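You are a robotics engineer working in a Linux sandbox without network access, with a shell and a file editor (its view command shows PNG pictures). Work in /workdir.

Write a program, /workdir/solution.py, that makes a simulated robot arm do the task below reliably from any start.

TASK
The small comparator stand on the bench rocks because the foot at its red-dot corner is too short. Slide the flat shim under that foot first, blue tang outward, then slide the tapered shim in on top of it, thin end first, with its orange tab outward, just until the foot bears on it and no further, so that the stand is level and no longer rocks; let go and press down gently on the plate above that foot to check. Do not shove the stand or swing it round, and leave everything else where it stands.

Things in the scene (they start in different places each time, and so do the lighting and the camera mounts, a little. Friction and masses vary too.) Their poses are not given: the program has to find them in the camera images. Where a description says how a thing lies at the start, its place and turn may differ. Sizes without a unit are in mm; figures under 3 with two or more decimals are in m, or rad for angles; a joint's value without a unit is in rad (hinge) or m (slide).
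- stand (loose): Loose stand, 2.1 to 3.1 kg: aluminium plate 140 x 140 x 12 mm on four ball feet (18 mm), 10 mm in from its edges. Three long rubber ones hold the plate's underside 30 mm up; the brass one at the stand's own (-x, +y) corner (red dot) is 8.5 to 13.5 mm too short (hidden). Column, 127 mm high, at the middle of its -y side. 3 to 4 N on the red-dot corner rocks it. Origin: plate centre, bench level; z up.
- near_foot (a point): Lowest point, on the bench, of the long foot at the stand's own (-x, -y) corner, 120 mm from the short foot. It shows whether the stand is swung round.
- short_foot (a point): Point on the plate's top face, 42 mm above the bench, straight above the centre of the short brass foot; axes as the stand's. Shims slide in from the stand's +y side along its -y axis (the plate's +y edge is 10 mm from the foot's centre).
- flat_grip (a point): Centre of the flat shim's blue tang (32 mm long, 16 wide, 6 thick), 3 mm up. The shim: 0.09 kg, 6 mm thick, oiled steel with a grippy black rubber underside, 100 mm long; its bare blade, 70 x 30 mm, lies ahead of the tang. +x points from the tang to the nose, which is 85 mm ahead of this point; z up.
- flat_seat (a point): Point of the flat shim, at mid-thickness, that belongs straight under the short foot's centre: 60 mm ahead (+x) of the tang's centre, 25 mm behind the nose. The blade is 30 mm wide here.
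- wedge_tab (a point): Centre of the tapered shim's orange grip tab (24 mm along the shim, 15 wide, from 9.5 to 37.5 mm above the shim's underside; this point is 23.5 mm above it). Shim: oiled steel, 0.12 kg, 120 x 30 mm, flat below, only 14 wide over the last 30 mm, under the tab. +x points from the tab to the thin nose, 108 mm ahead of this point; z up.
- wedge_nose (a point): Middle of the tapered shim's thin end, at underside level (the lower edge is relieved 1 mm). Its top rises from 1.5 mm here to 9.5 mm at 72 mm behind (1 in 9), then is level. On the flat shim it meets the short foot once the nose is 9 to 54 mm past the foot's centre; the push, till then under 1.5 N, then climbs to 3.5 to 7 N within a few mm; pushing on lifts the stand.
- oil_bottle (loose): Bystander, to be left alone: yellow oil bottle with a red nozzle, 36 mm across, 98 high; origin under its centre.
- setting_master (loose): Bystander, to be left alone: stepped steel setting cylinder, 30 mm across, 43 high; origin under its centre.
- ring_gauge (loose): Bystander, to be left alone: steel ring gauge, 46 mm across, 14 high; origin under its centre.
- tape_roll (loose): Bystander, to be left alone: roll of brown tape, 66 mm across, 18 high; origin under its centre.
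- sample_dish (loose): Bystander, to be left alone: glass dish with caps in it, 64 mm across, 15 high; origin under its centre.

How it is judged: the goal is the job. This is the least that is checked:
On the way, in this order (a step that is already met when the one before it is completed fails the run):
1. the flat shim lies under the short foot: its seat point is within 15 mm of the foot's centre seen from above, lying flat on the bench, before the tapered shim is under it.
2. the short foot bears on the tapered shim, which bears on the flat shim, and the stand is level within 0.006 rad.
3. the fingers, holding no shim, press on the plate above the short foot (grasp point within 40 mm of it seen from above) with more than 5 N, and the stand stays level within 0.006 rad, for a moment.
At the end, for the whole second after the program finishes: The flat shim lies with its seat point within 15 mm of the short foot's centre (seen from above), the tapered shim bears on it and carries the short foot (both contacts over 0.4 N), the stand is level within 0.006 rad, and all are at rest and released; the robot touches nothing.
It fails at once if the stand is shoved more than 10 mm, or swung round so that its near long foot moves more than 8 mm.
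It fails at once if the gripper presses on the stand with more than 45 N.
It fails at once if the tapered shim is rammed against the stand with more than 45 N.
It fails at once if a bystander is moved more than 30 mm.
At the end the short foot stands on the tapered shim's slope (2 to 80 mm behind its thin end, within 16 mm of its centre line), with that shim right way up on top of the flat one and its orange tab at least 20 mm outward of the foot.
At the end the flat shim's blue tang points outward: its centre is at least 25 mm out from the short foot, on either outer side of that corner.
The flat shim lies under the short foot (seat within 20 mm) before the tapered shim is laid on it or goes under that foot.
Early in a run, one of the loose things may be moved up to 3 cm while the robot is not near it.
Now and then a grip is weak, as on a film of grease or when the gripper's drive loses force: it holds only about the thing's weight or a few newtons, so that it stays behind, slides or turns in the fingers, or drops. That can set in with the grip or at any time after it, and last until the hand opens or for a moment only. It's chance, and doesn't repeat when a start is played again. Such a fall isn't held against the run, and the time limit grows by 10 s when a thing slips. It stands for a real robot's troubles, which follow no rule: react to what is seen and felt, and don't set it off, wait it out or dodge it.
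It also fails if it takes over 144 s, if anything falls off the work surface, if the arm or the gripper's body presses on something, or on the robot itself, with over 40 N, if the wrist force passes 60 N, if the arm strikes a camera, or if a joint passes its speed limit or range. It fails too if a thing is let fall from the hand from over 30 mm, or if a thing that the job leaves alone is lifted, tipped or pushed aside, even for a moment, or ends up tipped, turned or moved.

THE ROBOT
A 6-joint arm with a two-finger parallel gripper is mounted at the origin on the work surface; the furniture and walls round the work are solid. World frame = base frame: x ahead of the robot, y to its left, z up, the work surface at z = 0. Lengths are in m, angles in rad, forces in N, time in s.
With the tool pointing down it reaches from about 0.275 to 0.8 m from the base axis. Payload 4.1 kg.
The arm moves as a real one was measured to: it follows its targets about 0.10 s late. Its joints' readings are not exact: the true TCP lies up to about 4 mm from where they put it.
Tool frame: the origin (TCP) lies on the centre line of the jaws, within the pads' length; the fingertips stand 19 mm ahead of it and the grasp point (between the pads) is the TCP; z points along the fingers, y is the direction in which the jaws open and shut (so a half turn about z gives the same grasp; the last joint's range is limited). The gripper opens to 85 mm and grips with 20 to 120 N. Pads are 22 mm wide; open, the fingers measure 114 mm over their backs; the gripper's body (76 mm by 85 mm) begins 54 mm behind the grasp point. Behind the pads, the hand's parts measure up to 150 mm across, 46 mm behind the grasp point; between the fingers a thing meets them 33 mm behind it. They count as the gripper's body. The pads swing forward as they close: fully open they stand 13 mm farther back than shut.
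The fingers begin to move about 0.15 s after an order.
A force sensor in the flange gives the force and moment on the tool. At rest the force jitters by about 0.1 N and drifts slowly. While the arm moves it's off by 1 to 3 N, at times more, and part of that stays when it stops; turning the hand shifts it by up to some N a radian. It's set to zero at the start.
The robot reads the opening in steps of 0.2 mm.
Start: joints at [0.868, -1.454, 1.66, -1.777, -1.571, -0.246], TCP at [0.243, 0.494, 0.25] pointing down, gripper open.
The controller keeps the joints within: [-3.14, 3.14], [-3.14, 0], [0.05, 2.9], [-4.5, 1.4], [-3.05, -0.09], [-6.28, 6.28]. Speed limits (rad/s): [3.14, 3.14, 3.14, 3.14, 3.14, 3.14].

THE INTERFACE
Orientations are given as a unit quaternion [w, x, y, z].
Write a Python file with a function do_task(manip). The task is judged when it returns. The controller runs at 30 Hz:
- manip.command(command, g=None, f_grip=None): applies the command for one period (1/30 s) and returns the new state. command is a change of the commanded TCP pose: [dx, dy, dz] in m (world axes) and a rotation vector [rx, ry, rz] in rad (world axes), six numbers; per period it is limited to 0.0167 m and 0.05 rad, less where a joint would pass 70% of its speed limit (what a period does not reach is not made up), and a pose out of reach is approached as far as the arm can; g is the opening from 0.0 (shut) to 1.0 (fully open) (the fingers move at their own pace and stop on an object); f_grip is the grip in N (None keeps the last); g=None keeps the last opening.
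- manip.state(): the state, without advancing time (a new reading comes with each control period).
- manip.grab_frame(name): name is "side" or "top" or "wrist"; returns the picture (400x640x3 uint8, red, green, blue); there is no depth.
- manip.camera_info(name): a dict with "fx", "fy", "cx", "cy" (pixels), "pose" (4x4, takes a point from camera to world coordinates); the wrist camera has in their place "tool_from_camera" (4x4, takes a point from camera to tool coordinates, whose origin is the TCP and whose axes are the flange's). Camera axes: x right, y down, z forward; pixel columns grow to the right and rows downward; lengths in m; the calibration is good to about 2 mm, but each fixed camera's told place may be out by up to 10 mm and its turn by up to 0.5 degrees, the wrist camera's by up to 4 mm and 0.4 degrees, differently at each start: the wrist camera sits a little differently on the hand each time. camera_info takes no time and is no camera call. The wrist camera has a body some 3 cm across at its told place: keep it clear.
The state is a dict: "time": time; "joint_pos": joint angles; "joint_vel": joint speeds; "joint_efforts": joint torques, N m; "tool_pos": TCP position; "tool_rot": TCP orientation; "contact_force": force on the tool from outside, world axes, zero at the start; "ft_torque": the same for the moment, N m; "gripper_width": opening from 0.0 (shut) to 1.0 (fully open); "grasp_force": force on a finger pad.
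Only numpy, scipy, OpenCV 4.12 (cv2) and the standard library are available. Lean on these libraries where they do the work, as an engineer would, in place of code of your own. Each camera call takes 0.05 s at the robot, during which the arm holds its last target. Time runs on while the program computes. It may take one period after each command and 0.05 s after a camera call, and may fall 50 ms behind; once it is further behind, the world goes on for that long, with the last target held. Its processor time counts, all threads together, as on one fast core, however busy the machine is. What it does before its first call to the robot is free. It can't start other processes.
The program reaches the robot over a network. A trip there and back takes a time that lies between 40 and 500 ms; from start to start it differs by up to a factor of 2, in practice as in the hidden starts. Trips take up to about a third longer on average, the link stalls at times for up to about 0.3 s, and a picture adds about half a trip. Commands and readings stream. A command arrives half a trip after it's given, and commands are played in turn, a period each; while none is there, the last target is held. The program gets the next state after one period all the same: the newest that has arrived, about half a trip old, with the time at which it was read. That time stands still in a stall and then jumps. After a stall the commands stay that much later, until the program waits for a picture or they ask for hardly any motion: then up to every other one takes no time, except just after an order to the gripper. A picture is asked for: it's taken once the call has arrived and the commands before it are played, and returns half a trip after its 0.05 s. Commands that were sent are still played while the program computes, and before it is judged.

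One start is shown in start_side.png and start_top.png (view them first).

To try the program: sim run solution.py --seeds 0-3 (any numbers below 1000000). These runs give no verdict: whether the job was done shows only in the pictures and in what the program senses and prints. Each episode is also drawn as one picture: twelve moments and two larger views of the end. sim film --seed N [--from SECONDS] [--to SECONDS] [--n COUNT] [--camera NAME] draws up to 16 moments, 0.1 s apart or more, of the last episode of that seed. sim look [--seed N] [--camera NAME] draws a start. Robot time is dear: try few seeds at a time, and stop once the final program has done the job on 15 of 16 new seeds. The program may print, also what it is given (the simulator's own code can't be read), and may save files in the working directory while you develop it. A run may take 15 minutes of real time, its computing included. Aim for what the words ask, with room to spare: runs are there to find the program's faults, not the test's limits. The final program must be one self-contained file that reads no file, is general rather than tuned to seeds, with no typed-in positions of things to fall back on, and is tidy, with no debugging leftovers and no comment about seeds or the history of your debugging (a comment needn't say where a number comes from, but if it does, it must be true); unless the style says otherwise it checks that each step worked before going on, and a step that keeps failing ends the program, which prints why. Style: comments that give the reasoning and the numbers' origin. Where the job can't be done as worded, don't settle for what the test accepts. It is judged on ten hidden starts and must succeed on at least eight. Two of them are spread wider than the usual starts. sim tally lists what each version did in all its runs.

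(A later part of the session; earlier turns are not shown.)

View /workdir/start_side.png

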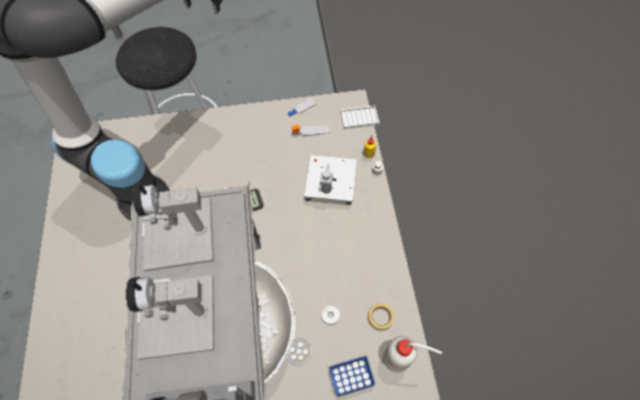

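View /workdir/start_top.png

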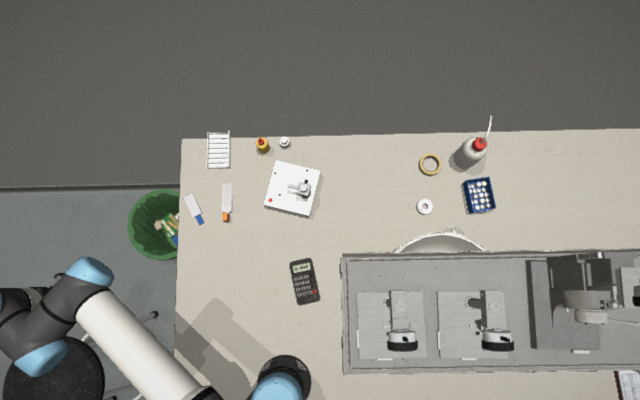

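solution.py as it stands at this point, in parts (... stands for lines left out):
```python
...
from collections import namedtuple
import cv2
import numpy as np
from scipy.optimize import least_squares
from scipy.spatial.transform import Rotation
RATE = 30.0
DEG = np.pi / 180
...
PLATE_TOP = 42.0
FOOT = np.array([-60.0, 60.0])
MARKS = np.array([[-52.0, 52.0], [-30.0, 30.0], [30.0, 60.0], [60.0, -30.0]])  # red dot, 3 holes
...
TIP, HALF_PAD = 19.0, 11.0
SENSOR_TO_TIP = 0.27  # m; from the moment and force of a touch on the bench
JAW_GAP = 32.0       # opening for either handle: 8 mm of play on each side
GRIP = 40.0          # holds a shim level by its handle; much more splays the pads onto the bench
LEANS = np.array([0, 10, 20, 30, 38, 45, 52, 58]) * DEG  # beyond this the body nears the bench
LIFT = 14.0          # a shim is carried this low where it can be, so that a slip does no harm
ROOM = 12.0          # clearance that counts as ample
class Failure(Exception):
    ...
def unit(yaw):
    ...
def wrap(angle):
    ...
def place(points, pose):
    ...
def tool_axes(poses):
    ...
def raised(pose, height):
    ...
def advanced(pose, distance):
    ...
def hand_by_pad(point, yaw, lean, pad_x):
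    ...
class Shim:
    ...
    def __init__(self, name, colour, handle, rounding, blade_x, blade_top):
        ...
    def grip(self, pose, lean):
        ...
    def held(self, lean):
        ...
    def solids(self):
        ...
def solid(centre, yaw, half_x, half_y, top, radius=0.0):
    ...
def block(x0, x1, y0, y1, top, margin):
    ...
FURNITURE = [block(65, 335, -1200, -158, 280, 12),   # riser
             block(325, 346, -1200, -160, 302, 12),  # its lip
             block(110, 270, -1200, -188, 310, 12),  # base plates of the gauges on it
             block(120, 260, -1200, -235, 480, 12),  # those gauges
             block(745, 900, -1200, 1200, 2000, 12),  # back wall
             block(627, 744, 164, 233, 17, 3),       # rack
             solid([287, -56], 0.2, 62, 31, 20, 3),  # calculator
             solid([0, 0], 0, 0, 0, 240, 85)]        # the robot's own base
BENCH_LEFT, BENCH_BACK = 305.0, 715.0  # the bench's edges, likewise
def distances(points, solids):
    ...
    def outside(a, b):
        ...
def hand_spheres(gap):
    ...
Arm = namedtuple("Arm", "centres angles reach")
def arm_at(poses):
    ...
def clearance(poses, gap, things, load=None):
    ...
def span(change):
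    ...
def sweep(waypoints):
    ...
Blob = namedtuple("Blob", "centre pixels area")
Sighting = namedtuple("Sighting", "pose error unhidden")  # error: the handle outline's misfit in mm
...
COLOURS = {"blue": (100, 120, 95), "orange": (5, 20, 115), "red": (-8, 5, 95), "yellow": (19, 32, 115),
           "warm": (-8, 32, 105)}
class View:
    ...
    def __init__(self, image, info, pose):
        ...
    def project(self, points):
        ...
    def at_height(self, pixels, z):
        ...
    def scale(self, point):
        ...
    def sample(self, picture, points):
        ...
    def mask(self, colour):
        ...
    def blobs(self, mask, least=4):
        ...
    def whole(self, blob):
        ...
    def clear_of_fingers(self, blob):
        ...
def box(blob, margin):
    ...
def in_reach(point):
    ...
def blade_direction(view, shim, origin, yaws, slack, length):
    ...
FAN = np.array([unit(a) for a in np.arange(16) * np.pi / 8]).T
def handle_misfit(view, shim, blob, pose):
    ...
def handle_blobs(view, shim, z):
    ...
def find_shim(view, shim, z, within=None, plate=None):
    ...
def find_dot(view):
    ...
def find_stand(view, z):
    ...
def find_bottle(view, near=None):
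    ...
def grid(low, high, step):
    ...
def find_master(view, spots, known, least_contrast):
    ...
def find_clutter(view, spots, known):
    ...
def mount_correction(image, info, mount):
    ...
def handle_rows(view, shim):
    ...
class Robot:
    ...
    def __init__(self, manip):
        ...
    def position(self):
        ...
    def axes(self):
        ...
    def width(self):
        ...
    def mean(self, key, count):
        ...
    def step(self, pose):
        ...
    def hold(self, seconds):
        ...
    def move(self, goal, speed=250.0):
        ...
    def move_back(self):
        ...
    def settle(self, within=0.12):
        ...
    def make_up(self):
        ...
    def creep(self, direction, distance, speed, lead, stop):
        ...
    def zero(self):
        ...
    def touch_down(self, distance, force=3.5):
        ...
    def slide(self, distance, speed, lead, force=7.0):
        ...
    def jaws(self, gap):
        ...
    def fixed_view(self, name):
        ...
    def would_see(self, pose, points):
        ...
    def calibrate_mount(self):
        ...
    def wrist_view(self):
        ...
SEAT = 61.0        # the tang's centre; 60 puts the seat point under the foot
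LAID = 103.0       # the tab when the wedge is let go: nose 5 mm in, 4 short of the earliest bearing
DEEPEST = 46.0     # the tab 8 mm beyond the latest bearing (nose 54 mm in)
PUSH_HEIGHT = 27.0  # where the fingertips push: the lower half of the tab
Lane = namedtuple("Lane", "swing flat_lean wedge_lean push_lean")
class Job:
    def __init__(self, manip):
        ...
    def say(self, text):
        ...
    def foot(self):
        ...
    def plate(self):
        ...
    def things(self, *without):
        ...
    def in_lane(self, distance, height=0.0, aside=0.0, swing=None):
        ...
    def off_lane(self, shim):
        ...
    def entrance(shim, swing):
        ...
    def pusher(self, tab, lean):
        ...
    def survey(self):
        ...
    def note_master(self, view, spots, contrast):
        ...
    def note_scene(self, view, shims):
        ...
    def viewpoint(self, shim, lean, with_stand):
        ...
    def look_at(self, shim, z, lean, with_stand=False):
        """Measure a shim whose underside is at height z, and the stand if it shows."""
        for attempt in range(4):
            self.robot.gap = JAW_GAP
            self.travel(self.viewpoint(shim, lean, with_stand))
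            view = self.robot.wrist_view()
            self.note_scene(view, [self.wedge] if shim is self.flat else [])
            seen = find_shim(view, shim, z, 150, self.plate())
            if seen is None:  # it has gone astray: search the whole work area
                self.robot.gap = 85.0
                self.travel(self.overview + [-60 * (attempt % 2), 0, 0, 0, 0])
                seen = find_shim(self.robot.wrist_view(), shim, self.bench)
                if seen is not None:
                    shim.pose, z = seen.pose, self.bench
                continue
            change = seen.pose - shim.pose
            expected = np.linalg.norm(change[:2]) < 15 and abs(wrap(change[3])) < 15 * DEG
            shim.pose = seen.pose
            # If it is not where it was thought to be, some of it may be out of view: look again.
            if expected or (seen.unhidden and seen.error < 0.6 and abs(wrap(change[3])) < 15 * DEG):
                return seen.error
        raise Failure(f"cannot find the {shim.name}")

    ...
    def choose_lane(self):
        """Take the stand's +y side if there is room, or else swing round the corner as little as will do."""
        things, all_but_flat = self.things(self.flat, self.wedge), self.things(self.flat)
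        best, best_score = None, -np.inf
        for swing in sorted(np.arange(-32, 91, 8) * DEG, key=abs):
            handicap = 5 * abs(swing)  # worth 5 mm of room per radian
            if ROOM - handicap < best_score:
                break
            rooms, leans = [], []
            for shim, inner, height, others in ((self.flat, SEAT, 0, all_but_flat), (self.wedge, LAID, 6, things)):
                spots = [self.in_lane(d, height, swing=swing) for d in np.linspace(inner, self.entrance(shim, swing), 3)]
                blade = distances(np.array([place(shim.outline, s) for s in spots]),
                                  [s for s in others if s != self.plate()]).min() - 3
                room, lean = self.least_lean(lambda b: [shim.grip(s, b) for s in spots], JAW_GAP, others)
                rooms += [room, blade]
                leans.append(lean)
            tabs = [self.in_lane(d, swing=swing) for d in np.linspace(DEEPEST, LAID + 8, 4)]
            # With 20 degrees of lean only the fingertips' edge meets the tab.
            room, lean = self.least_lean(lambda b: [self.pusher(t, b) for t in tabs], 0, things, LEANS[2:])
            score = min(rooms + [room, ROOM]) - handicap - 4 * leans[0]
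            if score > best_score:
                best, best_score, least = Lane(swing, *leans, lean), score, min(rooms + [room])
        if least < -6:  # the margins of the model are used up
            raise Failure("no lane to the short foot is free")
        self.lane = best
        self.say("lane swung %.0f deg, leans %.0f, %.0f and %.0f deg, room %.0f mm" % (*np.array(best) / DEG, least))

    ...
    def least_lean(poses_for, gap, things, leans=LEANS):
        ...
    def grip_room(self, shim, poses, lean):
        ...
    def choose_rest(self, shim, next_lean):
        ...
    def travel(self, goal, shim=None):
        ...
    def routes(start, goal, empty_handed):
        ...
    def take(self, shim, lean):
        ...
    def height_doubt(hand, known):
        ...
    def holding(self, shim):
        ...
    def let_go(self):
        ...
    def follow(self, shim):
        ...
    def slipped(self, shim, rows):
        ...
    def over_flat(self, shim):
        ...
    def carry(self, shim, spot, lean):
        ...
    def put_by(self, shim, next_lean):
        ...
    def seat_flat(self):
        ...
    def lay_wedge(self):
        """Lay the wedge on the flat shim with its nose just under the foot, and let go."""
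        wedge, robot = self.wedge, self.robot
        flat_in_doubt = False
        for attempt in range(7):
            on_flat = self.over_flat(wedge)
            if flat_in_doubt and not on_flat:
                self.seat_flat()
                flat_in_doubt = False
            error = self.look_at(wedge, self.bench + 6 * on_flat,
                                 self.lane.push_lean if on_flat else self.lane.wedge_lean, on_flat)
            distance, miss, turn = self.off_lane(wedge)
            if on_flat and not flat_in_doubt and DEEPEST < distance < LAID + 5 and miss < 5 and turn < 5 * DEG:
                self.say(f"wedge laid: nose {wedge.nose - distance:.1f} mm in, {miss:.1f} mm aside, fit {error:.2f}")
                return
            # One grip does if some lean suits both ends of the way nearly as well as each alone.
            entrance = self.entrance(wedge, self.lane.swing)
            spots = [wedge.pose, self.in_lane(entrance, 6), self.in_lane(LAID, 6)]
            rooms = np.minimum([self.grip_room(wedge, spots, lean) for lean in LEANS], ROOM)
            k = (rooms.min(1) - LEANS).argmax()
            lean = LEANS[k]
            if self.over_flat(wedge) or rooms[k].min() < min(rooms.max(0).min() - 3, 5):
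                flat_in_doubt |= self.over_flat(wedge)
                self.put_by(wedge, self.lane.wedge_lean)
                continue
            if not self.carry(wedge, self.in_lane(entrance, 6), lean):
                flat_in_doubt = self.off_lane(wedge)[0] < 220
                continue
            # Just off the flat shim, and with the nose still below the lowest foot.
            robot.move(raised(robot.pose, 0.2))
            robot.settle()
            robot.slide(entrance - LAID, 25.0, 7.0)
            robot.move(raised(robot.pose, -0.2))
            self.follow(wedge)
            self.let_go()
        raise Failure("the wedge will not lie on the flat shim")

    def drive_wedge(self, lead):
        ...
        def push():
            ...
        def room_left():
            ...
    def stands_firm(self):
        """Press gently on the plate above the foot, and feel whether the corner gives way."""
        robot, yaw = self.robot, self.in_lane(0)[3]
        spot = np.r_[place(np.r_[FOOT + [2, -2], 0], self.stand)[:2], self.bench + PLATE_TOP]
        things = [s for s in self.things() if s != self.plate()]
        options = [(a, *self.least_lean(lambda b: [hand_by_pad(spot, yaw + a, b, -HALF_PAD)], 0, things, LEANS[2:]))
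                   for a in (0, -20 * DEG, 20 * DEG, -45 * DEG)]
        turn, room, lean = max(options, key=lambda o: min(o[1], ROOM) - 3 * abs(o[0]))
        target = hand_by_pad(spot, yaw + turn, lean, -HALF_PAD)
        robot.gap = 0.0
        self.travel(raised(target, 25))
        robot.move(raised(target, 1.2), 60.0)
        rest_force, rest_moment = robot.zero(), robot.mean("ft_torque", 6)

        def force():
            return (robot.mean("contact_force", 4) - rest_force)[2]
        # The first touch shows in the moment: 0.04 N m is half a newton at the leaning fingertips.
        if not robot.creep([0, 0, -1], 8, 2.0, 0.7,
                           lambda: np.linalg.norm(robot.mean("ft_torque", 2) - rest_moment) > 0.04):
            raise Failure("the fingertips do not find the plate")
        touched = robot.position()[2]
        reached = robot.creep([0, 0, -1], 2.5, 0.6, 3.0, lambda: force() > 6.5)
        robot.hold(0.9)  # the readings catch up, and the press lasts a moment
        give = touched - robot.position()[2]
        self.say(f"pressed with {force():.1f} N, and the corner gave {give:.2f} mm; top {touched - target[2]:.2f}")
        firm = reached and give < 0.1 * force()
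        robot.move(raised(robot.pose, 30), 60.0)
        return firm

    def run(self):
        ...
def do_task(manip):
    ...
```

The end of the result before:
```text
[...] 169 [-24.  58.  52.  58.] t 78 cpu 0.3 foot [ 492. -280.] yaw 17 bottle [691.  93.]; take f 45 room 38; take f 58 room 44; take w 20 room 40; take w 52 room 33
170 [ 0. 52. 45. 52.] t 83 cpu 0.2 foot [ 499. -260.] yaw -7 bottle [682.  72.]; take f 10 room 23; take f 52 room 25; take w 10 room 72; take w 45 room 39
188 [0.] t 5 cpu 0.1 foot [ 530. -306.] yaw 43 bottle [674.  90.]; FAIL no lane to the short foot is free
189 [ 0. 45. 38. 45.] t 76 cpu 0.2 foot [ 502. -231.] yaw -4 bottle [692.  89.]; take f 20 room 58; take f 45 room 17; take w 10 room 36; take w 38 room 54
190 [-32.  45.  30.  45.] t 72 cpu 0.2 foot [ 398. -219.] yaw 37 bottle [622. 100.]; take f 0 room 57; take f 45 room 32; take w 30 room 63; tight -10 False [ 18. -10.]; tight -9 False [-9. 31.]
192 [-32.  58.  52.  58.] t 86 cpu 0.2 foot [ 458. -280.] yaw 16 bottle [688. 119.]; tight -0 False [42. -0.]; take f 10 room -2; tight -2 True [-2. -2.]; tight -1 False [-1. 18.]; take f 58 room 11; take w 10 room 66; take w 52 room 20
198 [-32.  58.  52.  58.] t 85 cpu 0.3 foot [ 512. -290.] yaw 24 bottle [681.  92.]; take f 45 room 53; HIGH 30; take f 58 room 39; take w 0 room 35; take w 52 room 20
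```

```bash
cd /workdir; sed -i 's/np.arange(-32, 91, 8)/np.arange(-48, 91, 8)/; /self.say(f"FELT/d; /self.say(f"ROWS/d; /self.say(f"DOWN/d; /self.say("push starts")/d; s/; top {touched - target\[2\]:.2f}//; s/, fit {error:.2f}//' solution.py; python3 mock2.py 22 27 109 139 188 | cut -c1-220; sed -n '/^# ---.* motion/,$p' solution.py
```

```text
22 [-48.  58.  52.  58.] t 69 cpu 0.2 foot [ 517. -297.] yaw 43 bottle [689.  69.]; take f 30 room 30; take f 58 room 41; take w 52 room 24
27 [-48.  58.  52.  58.] t 67 cpu 0.2 foot [ 546. -324.] yaw 36 bottle [678.  63.]; take f 30 room 78; take f 58 room 22; take w 52 room 48
109 [-48.  58.  45.  52.] t 82 cpu 0.4 foot [ 387. -234.] yaw 38 bottle [681. 106.]; take f 30 room 18; HIGH 30; take f 58 room 19; take w 10 room 18; take w 45 room 32; tight -8 False [18. -8.]; tight -7 False [-7. 37.]
139 [0.] t 5 cpu 0.1 foot [ 439. -322.] yaw 45 bottle [672. 110.]; FAIL no lane to the short foot is free
188 [-48.  58.  52.  58.] t 74 cpu 0.2 foot [ 530. -306.] yaw 43 bottle [674.  90.]; take f 20 room 14; take f 58 room 32; take w 52 room 33
# ------------------------------------------------------------------------------------- motion

class Robot:
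    """Streams commands and keeps track of the commanded pose."""

    def __init__(self, manip):
        self.manip = manip
        self.state = manip.state()
        self.history = [self.state]
        self.sent_position, self.sent_axes = self.position(), self.axes()
        self.pose = np.r_[self.sent_position, np.arctan2(self.sent_axes[1, 0], self.sent_axes[0, 0]), 0.0]
        self.gap = 85.0
        self.mount = np.array(manip.camera_info("wrist")["tool_from_camera"], float)
        self.mount[:3, 3] *= 1000

    def position(self):
        return np.array(self.state["tool_pos"]) * 1000

    def axes(self):
        return Rotation.from_quat(self.state["tool_rot"], scalar_first=True).as_matrix()

    def width(self):
        return self.state["gripper_width"] * 85

    def mean(self, key, count):
        return np.mean([s[key] for s in self.history[-count:]], 0)

    def step(self, pose):
        axes = tool_axes(pose)
        turn = Rotation.from_matrix(axes @ self.sent_axes.T).as_rotvec()
        self.state = self.manip.command(np.r_[(pose[:3] - self.sent_position) / 1000, turn],
                                        self.gap / 85, GRIP)
        self.pose, self.sent_position, self.sent_axes = pose, pose[:3], axes
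        self.history.append(self.state)

    def hold(self, seconds):
        for _ in range(round(seconds * RATE)):
            self.step(self.pose)

    def move(self, goal, speed=250.0):
        """A straight move with a smooth start and stop; it does not wait for the arm to arrive."""
        start, change = self.pose, goal - self.pose
        length, turn = np.linalg.norm(change[:3]), np.linalg.norm(change[3:])
        joints = 8 * np.abs(np.diff(arm_at(np.linspace(start, goal, 9)).angles, axis=0)).max(0)
        # The peak speed is 1.5 times the mean. It stays below what the controller passes:
        # 1.5 rad/s for the tool and 2.2 rad/s for a joint (the last one adds pan and turn).
        seconds = max(length / speed, turn / 0.9, joints.max() / 1.2, (joints[0] + turn) / 1.3,
                      np.sqrt(length / 300), np.sqrt(turn / 1.5), 0.1)
        for s in np.linspace(0, 1, int(seconds * RATE) + 2)[1:]:
            self.step(start + change * s * s * (3 - 2 * s))
            if np.linalg.norm(self.mean("contact_force", 2)) > 35:  # turning alone gives up to 12 N
                self.move_back()
                raise Failure("the hand ran into something")

    def move_back(self):
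        """Return to where the arm was a moment ago, undoing the commands still on their way."""
        goal = np.r_[np.array(self.history[-6]["tool_pos"]) * 1000, self.pose[3:]]
        for pose in np.linspace(self.pose, goal, 15)[1:]:
            self.step(pose)

    def settle(self, within=0.12):
        """Wait until the readings, which come late, show the arm at its target."""
        for _ in range(45):
            self.step(self.pose)
            if np.linalg.norm(self.position() - self.pose[:3]) < within:
                return

    def make_up(self):
        """With the arm at rest: if a command was cut short, have the next one make up for it."""
        turn = Rotation.from_matrix(self.axes() @ self.sent_axes.T).magnitude()
        if np.linalg.norm(self.position() - self.sent_position) > 1 or turn > 0.006:
            self.sent_position, self.sent_axes = self.position(), self.axes()

    def creep(self, direction, distance, speed, lead, stop):
        """Advance until stop() holds; returns whether it did.

        The target never gets more than lead ahead of the last reading, so however late the readings
        come, the overshoot stays within lead and the force within about 30 N per mm of it.
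        """
        start, direction, done = self.pose, np.asarray(direction, float), 0.0
        for _ in range(int(RATE * (3 + 1.5 * distance * max(1 / speed, 0.8 / lead)))):
            reached = (self.position() - start[:3]) @ direction
            if stop():
                return True
            if reached > distance - 0.4:
                break
            done = max(done, min(done + speed / RATE, reached + lead, distance))
            self.step(start + np.r_[direction * done, 0, 0])
        return False

    def zero(self):
        """Come to rest and return the force reading there, which depends on how the hand is turned."""
        self.settle()
        self.hold(0.2)
        return self.mean("contact_force", 6)

    def touch_down(self, distance, force=3.5):
        """Go down until something is felt; returns the TCP's height there, or None."""
        rest = self.zero()
        if self.creep([0, 0, -1], distance, 3.0, 0.9, lambda: (self.mean("contact_force", 2) - rest)[2] > force):
            return self.position()[2] + 0.15  # the arm gives about this much under that force
        return None

    def slide(self, distance, speed, lead, force=7.0):
        """Slide ahead; returns False, having backed off, if something is in the way."""
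        rest, ahead = self.mean("contact_force", 3), np.r_[unit(self.pose[3]), 0]
        if self.creep(ahead, distance, speed, lead, lambda: (rest - self.mean("contact_force", 3)) @ ahead > force):
            self.move_back()
            return False
        return True

    def jaws(self, gap):
        self.gap = gap
        self.hold(0.45)  # the fingers start 0.15 s late and need 0.2 s

    def fixed_view(self, name):
        info = self.manip.camera_info(name)
        pose = np.array(info["pose"], float)
        pose[:3, 3] *= 1000
        return View(self.manip.grab_frame(name), info, pose)

    def would_see(self, pose, points):
        """Whether points would lie in the wrist picture, above the fingers, with the hand at pose."""
        info = self.manip.camera_info("wrist")
        local = ((points - pose[:3]) @ tool_axes(pose) - self.mount[:3, 3]) @ self.mount[:3, :3]
        u, v = (local[:, :2] / local[:, 2:] * [info["fx"], info["fy"]] + [info["cx"], info["cy"]]).T
        return bool(np.all((15 < u) & (u < 625) & (15 < v) & (v < 240)))

    def calibrate_mount(self):
        """Find where the wrist camera sits on the hand; the jaws must be fully open."""
        self.mount[:3, 3] += mount_correction(self.manip.grab_frame("wrist"), self.manip.camera_info("wrist"),
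                                              self.mount)

    def wrist_view(self):
        self.hold(0.2)  # the arm's lag; the picture itself waits for the commands
        image, info = self.manip.grab_frame("wrist"), self.manip.camera_info("wrist")
        self.state = self.manip.state()
        tool = np.eye(4)
        tool[:3, :3], tool[:3, 3] = self.axes(), self.position()
        self.make_up()
        return View(image, info, tool @ self.mount)


# ---------------------------------------------------------------------------------------- job

# Distances along the lane, outward from the foot's centre.
SEAT = 61.0        # the tang's centre; 60 puts the seat point under the foot
LAID = 103.0       # the tab when the wedge is let go: nose 5 mm in, 4 short of the earliest bearing
DEEPEST = 46.0     # the tab 8 mm beyond the latest bearing (nose 54 mm in)
PUSH_HEIGHT = 27.0  # where the fingertips push: the lower half of the tab
Lane = namedtuple("Lane", "swing flat_lean wedge_lean push_lean")


class Job:
    def __init__(self, manip):
        self.robot = Robot(manip)
        self.flat = Shim("flat shim", "blue", (15, 8, 0, 6), 0.3, (15, 85), (6, 6))
        self.wedge = Shim("wedge", "orange", (12, 7.5, 9.5, 37.5), 2.5, (18, 36, 108), (9.5, 9.5, 1.5))
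        self.stand = self.bottle = self.lane = self.overview = None
        self.masters, self.clutter = [], []
        self.felt_from = None  # the hand's pose when the bench was last felt
        self.bench = 0.0  # the bench's height by the joint readings, which are off by up to 4 mm

    def say(self, text):
        print(f"{self.robot.state['time']:6.1f} s  {text}")

    # ---- the scene

    def foot(self):
        return place(np.r_[FOOT, 0], self.stand)[:2]

    def plate(self):
        return solid(self.stand, self.stand[3], 70, 70, PLATE_TOP)

    def things(self, *without):
        """Solids of everything on the bench but the given shims."""
        found = self.clutter + [self.plate(),  # then the column with its clamp and its rod
                                solid(place(np.array([0, -45.0, 0]), self.stand), self.stand[3], 28, 20, 129),
                                solid(place(np.array([0, -10.0, 0]), self.stand), self.stand[3], 8, 24, 112)]
        if self.bottle is not None:  # body, cap and nozzle, 3 mm wider than they are
            found += [solid(self.bottle, 0, 0, 0, 70, 21), solid(self.bottle, 0, 0, 0, 82, 14),
                      solid(self.bottle, 0, 0, 0, 100, 8)]
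        found += [solid(master, 0, 0, 0, 45, 19) for master in self.masters]
        return found + [s for shim in (self.flat, self.wedge) if shim not in without for s in shim.solids()]

    def in_lane(self, distance, height=0.0, aside=0.0, swing=None):
        """Pose of a shim that points at the foot with its handle at this distance from it."""
        yaw = self.stand[3] - np.pi / 2 + (self.lane.swing if swing is None else swing)
        spot = self.foot() - distance * unit(yaw) + aside * unit(yaw + np.pi / 2)
        return np.r_[spot, self.bench + height, yaw]

    def off_lane(self, shim):
        """The handle's distance from the foot, how far the shim's axis misses it, and its turn."""
        to_foot = self.foot() - shim.pose[:2]
        return (to_foot @ unit(shim.pose[3]), abs(to_foot @ unit(shim.pose[3] + np.pi / 2)),
                abs(wrap(shim.pose[3] - self.in_lane(0)[3])))

    @staticmethod
    def entrance(shim, swing):
        """The handle's distance from the foot at which the nose is 12 mm clear of the plate."""
        return shim.nose + (26.0 if swing >= 0 else max(26.0, (22 - 15 * np.sin(swing)) / np.cos(swing)))

    def pusher(self, tab, lean):
        """Hand pose with the shut fingertips' front edge on the back of the tab."""
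        spot = np.r_[tab[:2] - self.wedge.half_length * unit(tab[3]), self.bench + PUSH_HEIGHT]
        return hand_by_pad(spot, tab[3], lean, HALF_PAD)

    def survey(self):
        """Find everything roughly with the top camera, then better with the wrist camera."""
        top = self.robot.fixed_view("top")
        dot = find_dot(top)
        rough = [find_shim(top, shim, 0.0) for shim in (self.flat, self.wedge)]
        if dot is None or None in rough:
            raise Failure("the top camera does not show the red dot and both shims")
        self.flat.pose, self.wedge.pose = rough[0].pose, rough[1].pose
        self.bottle = find_bottle(top)
        self.robot.calibrate_mount()
        # From 360 mm up, well over column and riser, the wrist camera covers the work area.
        middle = (dot[:2] + (self.flat.pose[:2] + self.wedge.pose[:2]) / 2) / 2
        self.overview = np.r_[np.clip(middle[0], dot[0] - 70, dot[0] + 10), middle[1] - 20, 360, 0, 10 * DEG]
        self.robot.move(self.overview, 200.0)
        view = self.robot.wrist_view()
        self.stand = find_stand(view, 0.0)
        if self.stand is None:  # try from nearer, with the shadows elsewhere
            self.robot.move(np.r_[dot[:2] + [0, 70], 240, -np.pi / 2, 25 * DEG])
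            self.stand = find_stand(self.robot.wrist_view(), 0.0)
        if self.stand is None:
            raise Failure("the wrist camera does not show the stand's marks")
        self.stand[2] = 0.0
        # What both cameras see shows how far the top camera's told pose is out. The median
        # disregards a thing that was moved between the two pictures.
        errors = [place(np.r_[MARKS[0], 0], self.stand)[:2] - dot[:2]]
        bottle = find_bottle(view, self.bottle)
        if bottle is not None and self.bottle is not None:
            errors.append(bottle - self.bottle)
        shims = [(shim, find_shim(view, shim, 0.0, 60)) for shim in (self.flat, self.wedge)]
        errors += [(seen.pose - shim.pose)[:2] for shim, seen in shims if seen is not None and seen.unhidden]
        error = np.r_[np.median(errors, 0), 0]
        top.eye = top.eye + error
        for shim in (self.flat, self.wedge):
            shim.pose[:3] += error
        if self.bottle is not None:
            self.bottle = self.bottle + error[:2]
        work = np.array([self.foot(), self.flat.pose[:2], self.wedge.pose[:2]])
        spots = grid(work.min(0) - 160, work.max(0) + 250, 4.0)
        self.note_scene(view, [self.flat, self.wedge])
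        self.note_master(top, spots, 0.05)
        if not self.masters:
            self.note_master(view, spots, 0.05)
        self.clutter = find_clutter(top, spots, self.things() + FURNITURE)

    def note_master(self, view, spots, contrast):
        """Keep clear of every place where the master shows, since a glint could pass for it."""
        column = view.at_height(view.project(place(np.array([0, -45.0, 115]), self.stand)), 43.0)
        seen = find_master(view, spots, self.things() + FURNITURE + [solid(column, 0, 0, 0, 43, 25)], contrast)
        if seen is not None:
            self.masters.append(seen)

    def note_scene(self, view, shims):
        """Take from a picture whatever it shows well: any loose thing may have been moved."""
        stand, bottle = find_stand(view, self.bench), find_bottle(view, self.bottle)
        if stand is not None:
            self.stand = stand
        if bottle is not None:
            self.bottle = bottle
        for shim in shims:
            seen = find_shim(view, shim, self.bench, 60, self.plate())
            if seen is not None and seen.unhidden and seen.error < 0.8 and \
                    abs(wrap(seen.pose[3] - shim.pose[3])) < 45 * DEG:  # a blade out of view could point anywhere
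                shim.pose = seen.pose
        if len(self.masters) == 1:
            self.note_master(view, grid(self.masters[0] - 36, self.masters[0] + 37, 4.0), 0.15)

    def viewpoint(self, shim, lean, with_stand):
        """A roomy hand pose back along the fingers from a shim, as near as can be to the wanted lean."""
        options = [(b, back) for b in LEANS for back in (90, 115, 140, 170, 210)]
< truncated lines 282-399 >
...f shim is None else 150.0)

    @staticmethod
    def routes(start, goal, empty_handed):
        """Lists of waypoints from start to goal, the low and direct ones first."""
        if empty_handed:
            yield [goal]
        detours = [(-50, 0), (50, 0), (0, -50), (0, 50), (-100, 0), (-100, 70), (-100, -70)]
        for height in (0, 30, 60, 100, 150):
            level = max(start[2], goal[2]) + height
            a, b = np.r_[start[:2], level, start[3:]], np.r_[goal[:2], level, goal[3:]]
            yield [a, b, goal]
            yield [a, np.r_[a[:3], b[3:]], b, goal]
            yield [a, np.r_[b[:3], a[3:]], b, goal]
            for dx, dy in detours[:2] if empty_handed else detours:
                yield [a, (a + b) / 2 + [dx, dy, 0, 0, 0], b, goal]
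            if height == 0 and not empty_handed:  # back out, go round, and come in again
                for back in (50, 100, 150):
                    for dx, dy in [(0, 0)] + detours:
                        out = advanced(a, -back)
                        yield [a, out, b + [dx, dy, 0, 0, 0], b, goal]
                        yield [a, out, np.r_[b[:2] + [dx, dy], level, a[3:]], b, goal]

    # ---- handling a shim

    def take(self, shim, lean):
        """Grip a shim where it was last seen. Returns how its handle sits in the picture, or None."""
        robot, grip = self.robot, shim.grip(shim.pose, lean)
        robot.gap = JAW_GAP
        self.travel(raised(grip, 40))
        if shim is self.flat:
            # The tang is 6 mm thick and the height is known to 4, so feel for the bench. That is met
            # 0.8 mm below the grip, and 0.7 more since the pads swing forward as they close.
            below = 0.8 + 0.7 * np.cos(lean)
            robot.move(raised(grip, self.height_doubt(grip, self.felt_from) - below), 80.0)
            height = robot.touch_down(14)
            if height is None:
                raise Failure("cannot feel the bench beside the tang")
            self.bench = shim.pose[2] = shim.pose[2] + height + below - grip[2]
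            grip = self.felt_from = shim.grip(shim.pose, lean)
        robot.move(grip, 80.0)
        robot.jaws(0.0)
        rows = handle_rows(robot.wrist_view(), shim)
        if rows is None or not self.holding(shim):
            self.say(f"no firm grip on the {shim.name}: {robot.width():.1f} mm, {robot.state['grasp_force']:.0f} N")
            self.let_go()
            return None
        return rows

    @staticmethod
    def height_doubt(hand, known):
        """How far the height readings at one hand pose may differ from those at another."""
        if known is None:
            return 5.0
        return min(1.5 + np.linalg.norm((hand - known)[:2]) / 100 + 2 * abs(hand[4] - known[4]), 5.0)

    def holding(self, shim):
        """The fingers flex, so the opening reads about 2 mm less than the handle's width."""
        return -5 < self.robot.width() - 2 * shim.half_width < 3 and self.robot.state["grasp_force"] > GRIP / 2

    def let_go(self):
        self.robot.jaws(JAW_GAP)
        self.robot.move(raised(self.robot.pose, 35), 100.0)

    def follow(self, shim):
        """Note that the shim lies, or would lie, straight below the hand."""
        hand = self.robot.pose
        shim.pose[:2] = hand[:2] - shim.grip(np.r_[0, 0, 0, hand[3]], hand[4])[:2]
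        shim.pose[3] = hand[3]

    def slipped(self, shim, rows):
        """Whether a shim has slid or turned in the fingers since it was gripped, or is gone."""
        now = handle_rows(self.robot.wrist_view(), shim)
        if now is not None:
            self.follow(shim)
        if now is not None and np.abs(now - rows).max() < 2.0 and self.holding(shim):
            return False
        self.say(f"the {shim.name} has slipped")
        return True

    def over_flat(self, shim):
        return shim is self.wedge and distances(place(shim.outline, shim.pose) * [1, 1, 0], self.flat.solids()).min() < 3

    def carry(self, shim, spot, lean):
        """Take a shim to a spot and lower it until it lies there, still gripped. False if it slipped.

        A shim that has slipped is let go from LIFT, since how low it hangs is no longer known.
        """
        perched = self.over_flat(shim)  # then it may lie anywhere up to 6 mm lower than thought
        height = spot[2] - self.bench
        rows = self.take(shim, lean)
        if rows is None:
            return False
        spot = np.r_[spot[:2], self.bench + height, spot[3]]  # taking may have corrected the bench's height
        robot, grip = self.robot, self.robot.pose
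        # A blade that reaches under the plate must be drawn out before it is lifted.
        backs = np.arange(0, 130, 5.0)
        outlines = place(shim.outline, shim.pose) * [1, 1, 0] - backs[:, None, None] * np.r_[unit(grip[3]), 0]
        back = backs[np.argmax(distances(outlines, [self.plate()]).min(1) > 8)]
        if back > 0:
            robot.move(raised(grip, 0.7))
            robot.move(advanced(robot.pose, -back), 50.0)
        robot.move(raised(robot.pose, LIFT), 60.0)
        goal = shim.grip(spot, lean)
        if not self.slipped(shim, rows):
            self.travel(raised(goal, LIFT), shim)
            if not self.slipped(shim, rows):
                doubt = self.height_doubt(goal, grip)
                robot.move(raised(goal, doubt + 6 * perched), 60.0)
                height = robot.touch_down(18, 4.5)
                if height is None:
                    raise Failure(f"cannot feel the {shim.name} come down")
                robot.move(np.r_[goal[:2], height, goal[3:]])
                shim.pose = spot.copy()
                return True
            height = robot.pose[2] - goal[2]
            if height > LIFT + 1:  # it may hang nose down: come down round the nose, so that it cannot jam
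                back = shim.nose - np.sqrt(max(shim.nose ** 2 - height ** 2, 0))
                spots = np.array([advanced(raised(goal, LIFT), -back * share) for share in (1, 0.5, 0)])
                robot.move(spots[np.minimum(clearance(spots, JAW_GAP, self.things(shim)), 5).argmax()], 50.0)
        self.let_go()
        return False

    def put_by(self, shim, next_lean):
        """Put a shim down near the lane, where it can be gripped again with the lean the lane needs."""
        spot, lean = self.choose_rest(shim, next_lean)
        if self.carry(shim, spot, lean):
            self.let_go()
            self.say(f"{shim.name} put down by the lane")

    # ---- the steps

    def seat_flat(self):
        flat, robot = self.flat, self.robot
        for attempt in range(7):
            distance, miss, turn = self.off_lane(flat)
            lined_up = turn < 25 * DEG and miss < 100
            planned = np.array(self.things(flat))[:, :2]
            self.look_at(flat, self.bench, self.lane.flat_lean if lined_up else 0.0, lined_up)
            distance, miss, turn = self.off_lane(flat)
            # Well within the blade's 15 mm half width and the 25 mm it reaches past its seat point.
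            if -3 < distance - SEAT < 5 and miss < 4 and turn < 6 * DEG:
                self.say(f"flat shim seated: {distance - 60:+.1f} mm along, {miss:.1f} mm aside")
                return
            found = np.array(self.things(flat))[:, :2]
            if found.shape != planned.shape or np.abs(found - planned).max() > 6:
                self.choose_lane()
                distance, miss, turn = self.off_lane(flat)
            lean, entrance = self.lane.flat_lean, self.entrance(flat, self.lane.swing)
            if not lined_up or self.grip_room(flat, [flat.pose], lean)[0] < -6:
                self.put_by(flat, lean)
                continue
            if distance < entrance + 30 and miss < 15 and turn < 15 * DEG:
                if self.take(flat, lean) is None:
                    continue
                spot = self.in_lane(max(distance, SEAT))
            else:
                spot = self.in_lane(entrance)
                if not self.carry(flat, spot, lean):
                    continue
            # Hover 0.7 mm up: the rubber does not drag, and 1.8 mm are left below the lowest foot.
            robot.move(raised(robot.pose, 0.7))
            robot.move(np.r_[flat.grip(spot, lean)[:2], robot.pose[2], spot[3], lean], 40.0)
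            robot.settle()
            if robot.slide(np.linalg.norm(spot[:2] - self.in_lane(SEAT)[:2]), 25.0, 7.0):
                robot.move(raised(robot.pose, -0.6))
            self.follow(flat)
            self.let_go()
        raise Failure("the flat shim will not go under the foot")

    def lay_wedge(self):
        """Lay the wedge on the flat shim with its nose just under the foot, and let go."""
        wedge, robot = self.wedge, self.robot
        flat_in_doubt = False
        for attempt in range(7):
            on_flat = self.over_flat(wedge)
            if flat_in_doubt and not on_flat:
                self.seat_flat()
                flat_in_doubt = False
            error = self.look_at(wedge, self.bench + 6 * on_flat,
                                 self.lane.push_lean if on_flat else self.lane.wedge_lean, on_flat)
            distance, miss, turn = self.off_lane(wedge)
            if on_flat and not flat_in_doubt and DEEPEST < distance < LAID + 5 and miss < 5 and turn < 5 * DEG:
                self.say(f"wedge laid: nose {wedge.nose - distance:.1f} mm in, {miss:.1f} mm aside")
                return
            # One grip does if some lean suits both ends of the way nearly as well as each alone.
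            entrance = self.entrance(wedge, self.lane.swing)
            spots = [wedge.pose, self.in_lane(entrance, 6), self.in_lane(LAID, 6)]
            rooms = np.minimum([self.grip_room(wedge, spots, lean) for lean in LEANS], ROOM)
            k = (rooms.min(1) - LEANS).argmax()
            lean = LEANS[k]
            if self.over_flat(wedge) or rooms[k].min() < min(rooms.max(0).min() - 3, 5):
                flat_in_doubt |= self.over_flat(wedge)
                self.put_by(wedge, self.lane.wedge_lean)
                continue
            if not self.carry(wedge, self.in_lane(entrance, 6), lean):
                flat_in_doubt = self.off_lane(wedge)[0] < 220
                continue
            # Just off the flat shim, and with the nose still below the lowest foot.
            robot.move(raised(robot.pose, 0.2))
            robot.settle()
            robot.slide(entrance - LAID, 25.0, 7.0)
            robot.move(raised(robot.pose, -0.2))
            self.follow(wedge)
            self.let_go()
        raise Failure("the wedge will not lie on the flat shim")

    def drive_wedge(self, lead):
        """Push the loose wedge in until the foot bears on it."""
        wedge, robot = self.wedge, self.robot
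        to_foot = self.foot() - wedge.pose[:2]
        yaw = wedge.pose[3] + wrap(np.arctan2(to_foot[1], to_foot[0]) - wedge.pose[3])
        touching = self.pusher(np.r_[wedge.pose[:3], yaw], self.lane.push_lean)
        robot.gap = 0.0
        self.travel(advanced(raised(touching, 35), -8))
        robot.move(advanced(touching, -8), 80.0)
        robot.move(advanced(touching, -3))
        robot.zero()
        # The moment about the jaws' axis gives the push with a tenth of the force reading's noise.
        ahead, across = np.r_[unit(yaw), 0], tool_axes(touching)[:, 1]
        lever, rest = SENSOR_TO_TIP * np.cos(touching[4]), robot.mean("ft_torque", 6)

        def push():
            return (rest - robot.mean("ft_torque", 3)) @ across / lever

        def room_left():
            return np.linalg.norm(to_foot) - DEEPEST - (robot.pose - touching)[:3] @ ahead
        # Sliding takes about 0.4 N. Once the foot bears, the push grows by 0.2 to 0.4 N per mm as the
        # rubber feet unload, for some 15 mm; then the stand lifts and swings. So go briskly until it
        # starts to grow, and gently until it is past the 1.5 N that sliding can never take.
        if not (robot.creep(ahead, room_left(), 8.0, lead, lambda: push() > 0.75) and
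                robot.creep(ahead, room_left(), 3.0, 0.8, lambda: push() > 1.5)):
            raise Failure("the wedge went all the way in without meeting the foot")
        robot.settle(0.35)
        wedge.pose[:2] += ahead[:2] * ((robot.pose - touching)[:3] @ ahead)
        wedge.pose[3] = yaw
        self.say(f"the foot bears: nose {wedge.nose - self.off_lane(wedge)[0]:.1f} mm in, push {push():.1f} N")
        robot.move(advanced(robot.pose, -6))
        robot.move(raised(robot.pose, 35), 100.0)

    def stands_firm(self):
        """Press gently on the plate above the foot, and feel whether the corner gives way."""
        robot, yaw = self.robot, self.in_lane(0)[3]
        spot = np.r_[place(np.r_[FOOT + [2, -2], 0], self.stand)[:2], self.bench + PLATE_TOP]
        things = [s for s in self.things() if s != self.plate()]
        options = [(a, *self.least_lean(lambda b: [hand_by_pad(spot, yaw + a, b, -HALF_PAD)], 0, things, LEANS[2:]))
                   for a in (0, -20 * DEG, 20 * DEG, -45 * DEG)]
        turn, room, lean = max(options, key=lambda o: min(o[1], ROOM) - 3 * abs(o[0]))
        target = hand_by_pad(spot, yaw + turn, lean, -HALF_PAD)
        robot.gap = 0.0
        self.travel(raised(target, 25))
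        robot.move(raised(target, 1.2), 60.0)
        rest_force, rest_moment = robot.zero(), robot.mean("ft_torque", 6)

        def force():
            return (robot.mean("contact_force", 4) - rest_force)[2]
        # The first touch shows in the moment: 0.04 N m is half a newton at the leaning fingertips.
        if not robot.creep([0, 0, -1], 8, 2.0, 0.7,
                           lambda: np.linalg.norm(robot.mean("ft_torque", 2) - rest_moment) > 0.04):
            raise Failure("the fingertips do not find the plate")
        touched = robot.position()[2]
        reached = robot.creep([0, 0, -1], 2.5, 0.6, 3.0, lambda: force() > 6.5)
        robot.hold(0.9)  # the readings catch up, and the press lasts a moment
        give = touched - robot.position()[2]
        self.say(f"pressed with {force():.1f} N, and the corner gave {give:.2f} mm")
        firm = reached and give < 0.1 * force()
        robot.move(raised(robot.pose, 30), 60.0)
        return firm

    def run(self):
        self.survey()
        self.choose_lane()
        self.seat_flat()
        self.lay_wedge()
        for lead in (2.5, 1.0, 1.0):  # a second push starts close to bearing, so it must stop shorter
            self.drive_wedge(lead)
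            firm = self.stands_firm()
            self.look_at(self.wedge, self.bench + 6, self.lane.push_lean, True)
            distance, miss, turn = self.off_lane(self.wedge)
            if firm:
                self.say(f"done: nose {self.wedge.nose - distance:.1f} mm in, {miss:.1f} mm aside")
                return
        raise Failure("the stand still rocks")


def do_task(manip):
    job = Job(manip)
    try:
        job.run()
    except Failure as reason:
        job.say(f"giving up: {reason}")
```

```bash
cd /workdir; python3 - <<'E'
s=open('/workdir/solution.py').read()
def rep(a,b):
    global s
    assert s.count(a)==1,(s.count(a),a)
    s=s.replace(a,b)
def between(a,b,new):
    global s
    i=s.index(a);j=s.index(b,i);s=s[:i]+new+s[j:]
between("    def survey(self):","    def note_master(",'''    def survey(self):
        """Find everything roughly with the top camera, then better with the wrist camera."""
        top = self.robot.fixed_view("top")
        dot = find_dot(top)
        if dot is None:
            raise Failure("the top camera does not show the red dot")
        for shim in (self.flat, self.wedge):
            seen = find_shim(top, shim, 0.0)
            shim.pose = None if seen is None else seen.pose
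        shims = [shim for shim in (self.flat, self.wedge) if shim.pose is not None]
        self.bottle = find_bottle(top)
        self.robot.calibrate_mount()
        # From 360 mm up, well over column and riser, the wrist camera covers the work area.
        middle = np.mean([dot[:2], dot[:2]] + [shim.pose[:2] for shim in shims], 0)
        self.overview = np.r_[np.clip(middle[0], dot[0] - 70, dot[0] + 10), middle[1] - 20, 360, 0, 10 * DEG]
        self.robot.move(self.overview, 200.0)
        view = self.robot.wrist_view()
        self.stand = find_stand(view, 0.0)
        if self.stand is None:  # try from nearer, with the shadows elsewhere
            self.robot.move(np.r_[dot[:2] + [0, 70], 240, -np.pi / 2, 25 * DEG])
            self.stand = find_stand(self.robot.wrist_view(), 0.0)
        if self.stand is None:
            raise Failure("the wrist camera does not show the stand's marks")
        # What both cameras see shows how far the top camera's told pose is out. The median
        # disregards a thing that was moved between the two pictures.
        errors = [self.landmarks()["stand"] - dot[:2]]
        bottle = find_bottle(view, self.bottle)
        if bottle is not None and self.bottle is not None:
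            errors.append(bottle - self.bottle)
        for shim in shims:
            seen = find_shim(view, shim, 0.0, 60)
            if seen is not None and seen.unhidden:
                errors.append((seen.pose - shim.pose)[:2])
        error = np.r_[np.median(errors, 0), 0]
        top.eye = top.eye + error
        for shim in shims:
            shim.pose[:3] += error
        if self.bottle is not None:
            self.bottle = self.bottle + error[:2]
        self.note_scene(view, shims)
        for shim in (self.flat, self.wedge):
            if shim.pose is None:
                self.search(shim)
        known = self.landmarks()
        self.side_offsets = {name: known[name] - spot for name, spot in self.landmarks_from_side().items()}
        work = np.array([self.foot(), self.flat.pose[:2], self.wedge.pose[:2]])
        spots = grid(work.min(0) - 160, work.max(0) + 250, 4.0)
        self.note_master(top, spots, 0.05)
        if not self.masters:
            self.note_master(view, spots, 0.05)
        self.clutter = find_clutter(top, spots, self.things() + FURNITURE)

    def search(self, shim):
        """Look over the whole work area for a shim that is not where it was thought to be."""
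        self.robot.gap = 85.0
        for dx, dy in ((0, 0), (-110, 110), (60, 110)):  # the fingers hide part of each picture
            self.travel(self.overview + [dx, dy, 0, 0, 0])
            seen = find_shim(self.robot.wrist_view(), shim, self.bench)
            if seen is not None:
                shim.pose = seen.pose
                return
        raise Failure(f"cannot find the {shim.name}")

    def landmarks(self):
        """Where the red dot, the wedge's tab and the bottle are thought to be."""
        spots = {"stand": place(np.r_[MARKS[0], 0], self.stand), "wedge": self.wedge.pose, "bottle": self.bottle}
        return {name: spot[:2].copy() for name, spot in spots.items() if spot is not None}

    def landmarks_from_side(self):
        """Those of them that the side camera shows, which the arm seldom blocks."""
        view, known = self.robot.fixed_view("side"), self.landmarks()
        seen = [("stand", find_dot(view)), ("bottle", find_bottle(view, self.bottle))]
        seen += [("wedge", centre) for _, centre in handle_blobs(view, self.wedge, 0.0)]
        return {name: spot[:2] for name, spot in seen
                if name in known and spot is not None and np.linalg.norm(spot[:2] - known[name]) < 60}

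    def scene_changed(self):
        """Once, before the first shim is carried: has a thing been moved since the survey?"""
        if not self.side_offsets:
            return False
        offsets, known, changed = self.side_offsets, self.landmarks(), False
        self.side_offsets = {}
        for name, spot in self.landmarks_from_side().items():
            if name in offsets and np.linalg.norm(shift := spot + offsets[name] - known[name]) > 8:
                self.say(f"the {name} has been moved by {np.linalg.norm(shift):.0f} mm")
                {"stand": self.stand, "wedge": self.wedge.pose, "bottle": self.bottle}[name][:2] += shift
                changed = True
        return changed

''')
between("            if seen is None:  # it has gone astray","            change = seen.pose",'''            if seen is None:
                self.search(shim)
                z = self.bench
                continue
''')
rep("                return seen.error\n        raise Failure(f\"cannot find the {shim.name}\")","                return\n        raise Failure(f\"cannot make out how the {shim.name} lies\")")
rep("            error = self.look_at(wedge, self.bench + 6 * on_flat,\n                                 self.lane","            self.look_at(wedge, self.bench + 6 * on_flat,\n                         self.lane")
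rep("        return found + [s for shim in (self.flat, self.wedge) if shim not in without for s in shim.solids()]",
    "        shims = [shim for shim in (self.flat, self.wedge) if shim not in without and shim.pose is not None]\n        return found + [s for shim in shims for s in shim.solids()]")
rep("        self.felt_from = None ","        self.side_offsets = {}  # what to add to the side camera's places of the landmarks\n        self.felt_from = None ")
rep('''        robot.move(grip, 80.0)
        robot.jaws(0.0)
''','''        robot.move(grip, 80.0)
        if self.scene_changed():
            robot.move(raised(grip, 35), 100.0)
            self.choose_lane()
            return None
        robot.jaws(0.0)
''')
rep('''        if self.creep([0, 0, -1], distance, 3.0, 0.9, lambda''','''        lead = 0.7 + 0.5 * self.pose[4]  # a leaning hand is softer; either way this gives about 20 N
        if self.creep([0, 0, -1], distance, 3.0, lead, lambda''')
rep("> 35:  # turning alone gives up to 12 N","> 45:  # a touch gives 20 N, turning the hand 12")
rep("raised(target, 1.2)","raised(target, 2.2)")
rep("fingertips do not find the plate","fingertips do not find the plate")
rep("robot.creep([0, 0, -1], 8, 2.0, 0.7,","robot.creep([0, 0, -1], 9, 2.0, 0.7,")
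rep('''            if firm:
                self.say''','''            if miss > 8 or not DEEPEST - 4 < distance < LAID + 3:
                raise Failure("the foot is not on the wedge's slope")
            if firm:
                self.say''')
rep('''        firm = reached and give < 0.1 * force()
''','''        # On the wedge the corner and the fingers give 0.05 to 0.08 mm per N; over a gap, about 0.13.
        firm = reached and give < 0.1 * force()
''')
rep('''        reached = robot.creep(''','''        # This slowly, the delay adds at most 3 N to the 6.5.
        reached = robot.creep(''')
rep("        self.say(f\"done: nose","        self.say(f\"done: nose")
open('/workdir/solution.py','w').write(s)
E
./mkdev.sh; sim run dev.py --seeds 100-105 | grep -v -e printed
```

```text
seed 100: ran (83.56 s, 0.42 s of it while the program computed)
  peaks (forces smoothed over 0.04 s; joint_speed as a share of its limit): {'wrist_N': 16.5, 'joint_speed': 0.42}
       4.8 s  lane swung 0 deg, leans 30, 20 and 30 deg, room 30 mm
      23.3 s  flat shim put down by the lane
      40.5 s  flat shim seated: +1.6 mm along, 0.7 mm aside
      60.1 s  wedge laid: nose 5.9 mm in, 1.0 mm aside
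      72.9 s  the foot bears: nose 50.5 mm in, push 1.6 N
      80.0 s  pressed with 10.0 N, and the corner gave 0.48 mm
      82.0 s  done: nose 48.8 mm in, 0.0 mm aside
    d/r_23800.pkl mount [1.9 0.7 0.7] bench 0.3 stand [ 4.9941e+02 -2.2268e+02  1.8700e+00 -3.4000e-01]
seed 101: ran (87.2 s, 0.67 s of it while the program computed)
  peaks (forces smoothed over 0.04 s; joint_speed as a share of its limit): {'wrist_N': 22.88, 'joint_speed': 0.42}
       4.5 s  lane swung 0 deg, leans 10, 0 and 20 deg, room 20 mm
      23.3 s  flat shim put down by the lane
      38.0 s  flat shim seated: +1.8 mm along, 0.1 mm aside
      43.4 s  the wedge has slipped
      46.4 s  flat shim seated: +1.7 mm along, 0.2 mm aside
      51.7 s  the wedge has slipped
      54.6 s  flat shim seated: +1.8 mm along, 0.0 mm aside
      71.1 s  wedge laid: nose 6.0 mm in, 0.6 mm aside
      77.0 s  the foot bears: nose 20.4 mm in, push 1.6 N
      83.7 s  pressed with 8.7 N, and the corner gave 0.55 mm
      85.6 s  done: nose 18.2 mm in, 0.6 mm aside
    d/r_24039.pkl mount [1.4 0.  1.4] bench 1.3 stand [ 6.1162e+02 -1.0154e+02  1.2300e+00  3.3000e-01]
seed 102: ran (78.1 s, 0.49 s of it while the program computed)
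  peaks (forces smoothed over 0.04 s; joint_speed as a share of its limit): {'wrist_N': 15.2, 'joint_speed': 0.42}
       4.9 s  lane swung 24 deg, leans 20, 10 and 20 deg, room 13 mm
      23.9 s  flat shim put down by the lane
      39.2 s  flat shim seated: +3.4 mm along, 0.1 mm aside
      57.4 s  wedge laid: nose 6.7 mm in, 0.6 mm aside
      67.2 s  the foot bears: nose 37.4 mm in, push 1.6 N
      74.6 s  pressed with 8.9 N, and the corner gave 0.52 mm
      76.5 s  done: nose 35.1 mm in, 0.1 mm aside
    d/r_21423.pkl mount [-1.3  0.9 -4.6] bench 1.0 stand [ 6.0524e+02 -2.4909e+02  2.8700e+00 -4.9000e-01]
seed 103: ran (83.83 s, 0.83 s of it while the program computed)
  peaks (forces smoothed over 0.04 s; joint_speed as a share of its limit): {'wrist_N': 15.06, 'joint_speed': 0.44}
       4.7 s  lane swung 0 deg, leans 30, 20 and 20 deg, room 14 mm
      23.4 s  flat shim put down by the lane
      24.8 s  lane swung -32 deg, leans 20, 10 and 20 deg, room 21 mm
      44.7 s  flat shim seated: +0.9 mm along, 0.7 mm aside
      62.7 s  wedge laid: nose 5.9 mm in, 0.3 mm aside
      73.6 s  the foot bears: nose 44.2 mm in, push 1.7 N
      80.2 s  pressed with 9.3 N, and the corner gave 0.61 mm
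      82.2 s  done: nose 42.0 mm in, 0.2 mm aside
    d/r_22643.pkl mount [ 1.3 -1.5 -0.2] bench 0.6 stand [ 5.5922e+02 -1.8203e+02  2.0900e+00  9.0000e-02]
seed 104: ran (83.53 s, 0.42 s of it while the program computed)
  peaks (forces smoothed over 0.04 s; joint_speed as a share of its limit): {'wrist_N': 12.47, 'joint_speed': 0.39}
       4.7 s  lane swung 0 deg, leans 30, 20 and 30 deg, room 17 mm
      24.9 s  flat shim put down by the lane
      43.3 s  flat shim seated: +2.8 mm along, 1.9 mm aside
      61.9 s  wedge laid: nose 5.5 mm in, 0.2 mm aside
      72.5 s  the foot bears: nose 39.5 mm in, push 1.6 N
      79.9 s  pressed with 9.5 N, and the corner gave 0.42 mm
      81.9 s  done: nose 37.3 mm in, 0.4 mm aside
    d/r_26044.pkl mount [1.4 1.3 1. ] bench 0.2 stand [ 5.8429e+02 -2.3040e+02  1.5800e+00  2.0000e-02]
seed 105: ran (39.93 s, 0.39 s of it while the program computed)
  peaks (forces smoothed over 0.04 s; joint_speed as a share of its limit): {'wrist_N': 18.25, 'joint_speed': 0.48}
       4.7 s  lane swung 0 deg, leans 0, 0 and 20 deg, room 20 mm
      22.7 s  flat shim put down by the lane
      38.4 s  giving up: cannot make out how the flat shim lies
    d/r_25409.pkl mount [-0.9 -3.1  0.1] bench 2.2 stand [ 6.2249e+02 -8.9470e+01  1.9800e+00 -4.0000e-02]
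seed 100 drawn, picture: /workdir/pics/film_31_100.png
seed 101 drawn, picture: /workdir/pics/film_31_101.png
seed 102 drawn, picture: /workdir/pics/film_31_102.png
seed 103 drawn, picture: /workdir/pics/film_31_103.png
seed 104 drawn, picture: /workdir/pics/film_31_104.png
seed 105 drawn, picture: /workdir/pics/film_31_105.png
6 run
```

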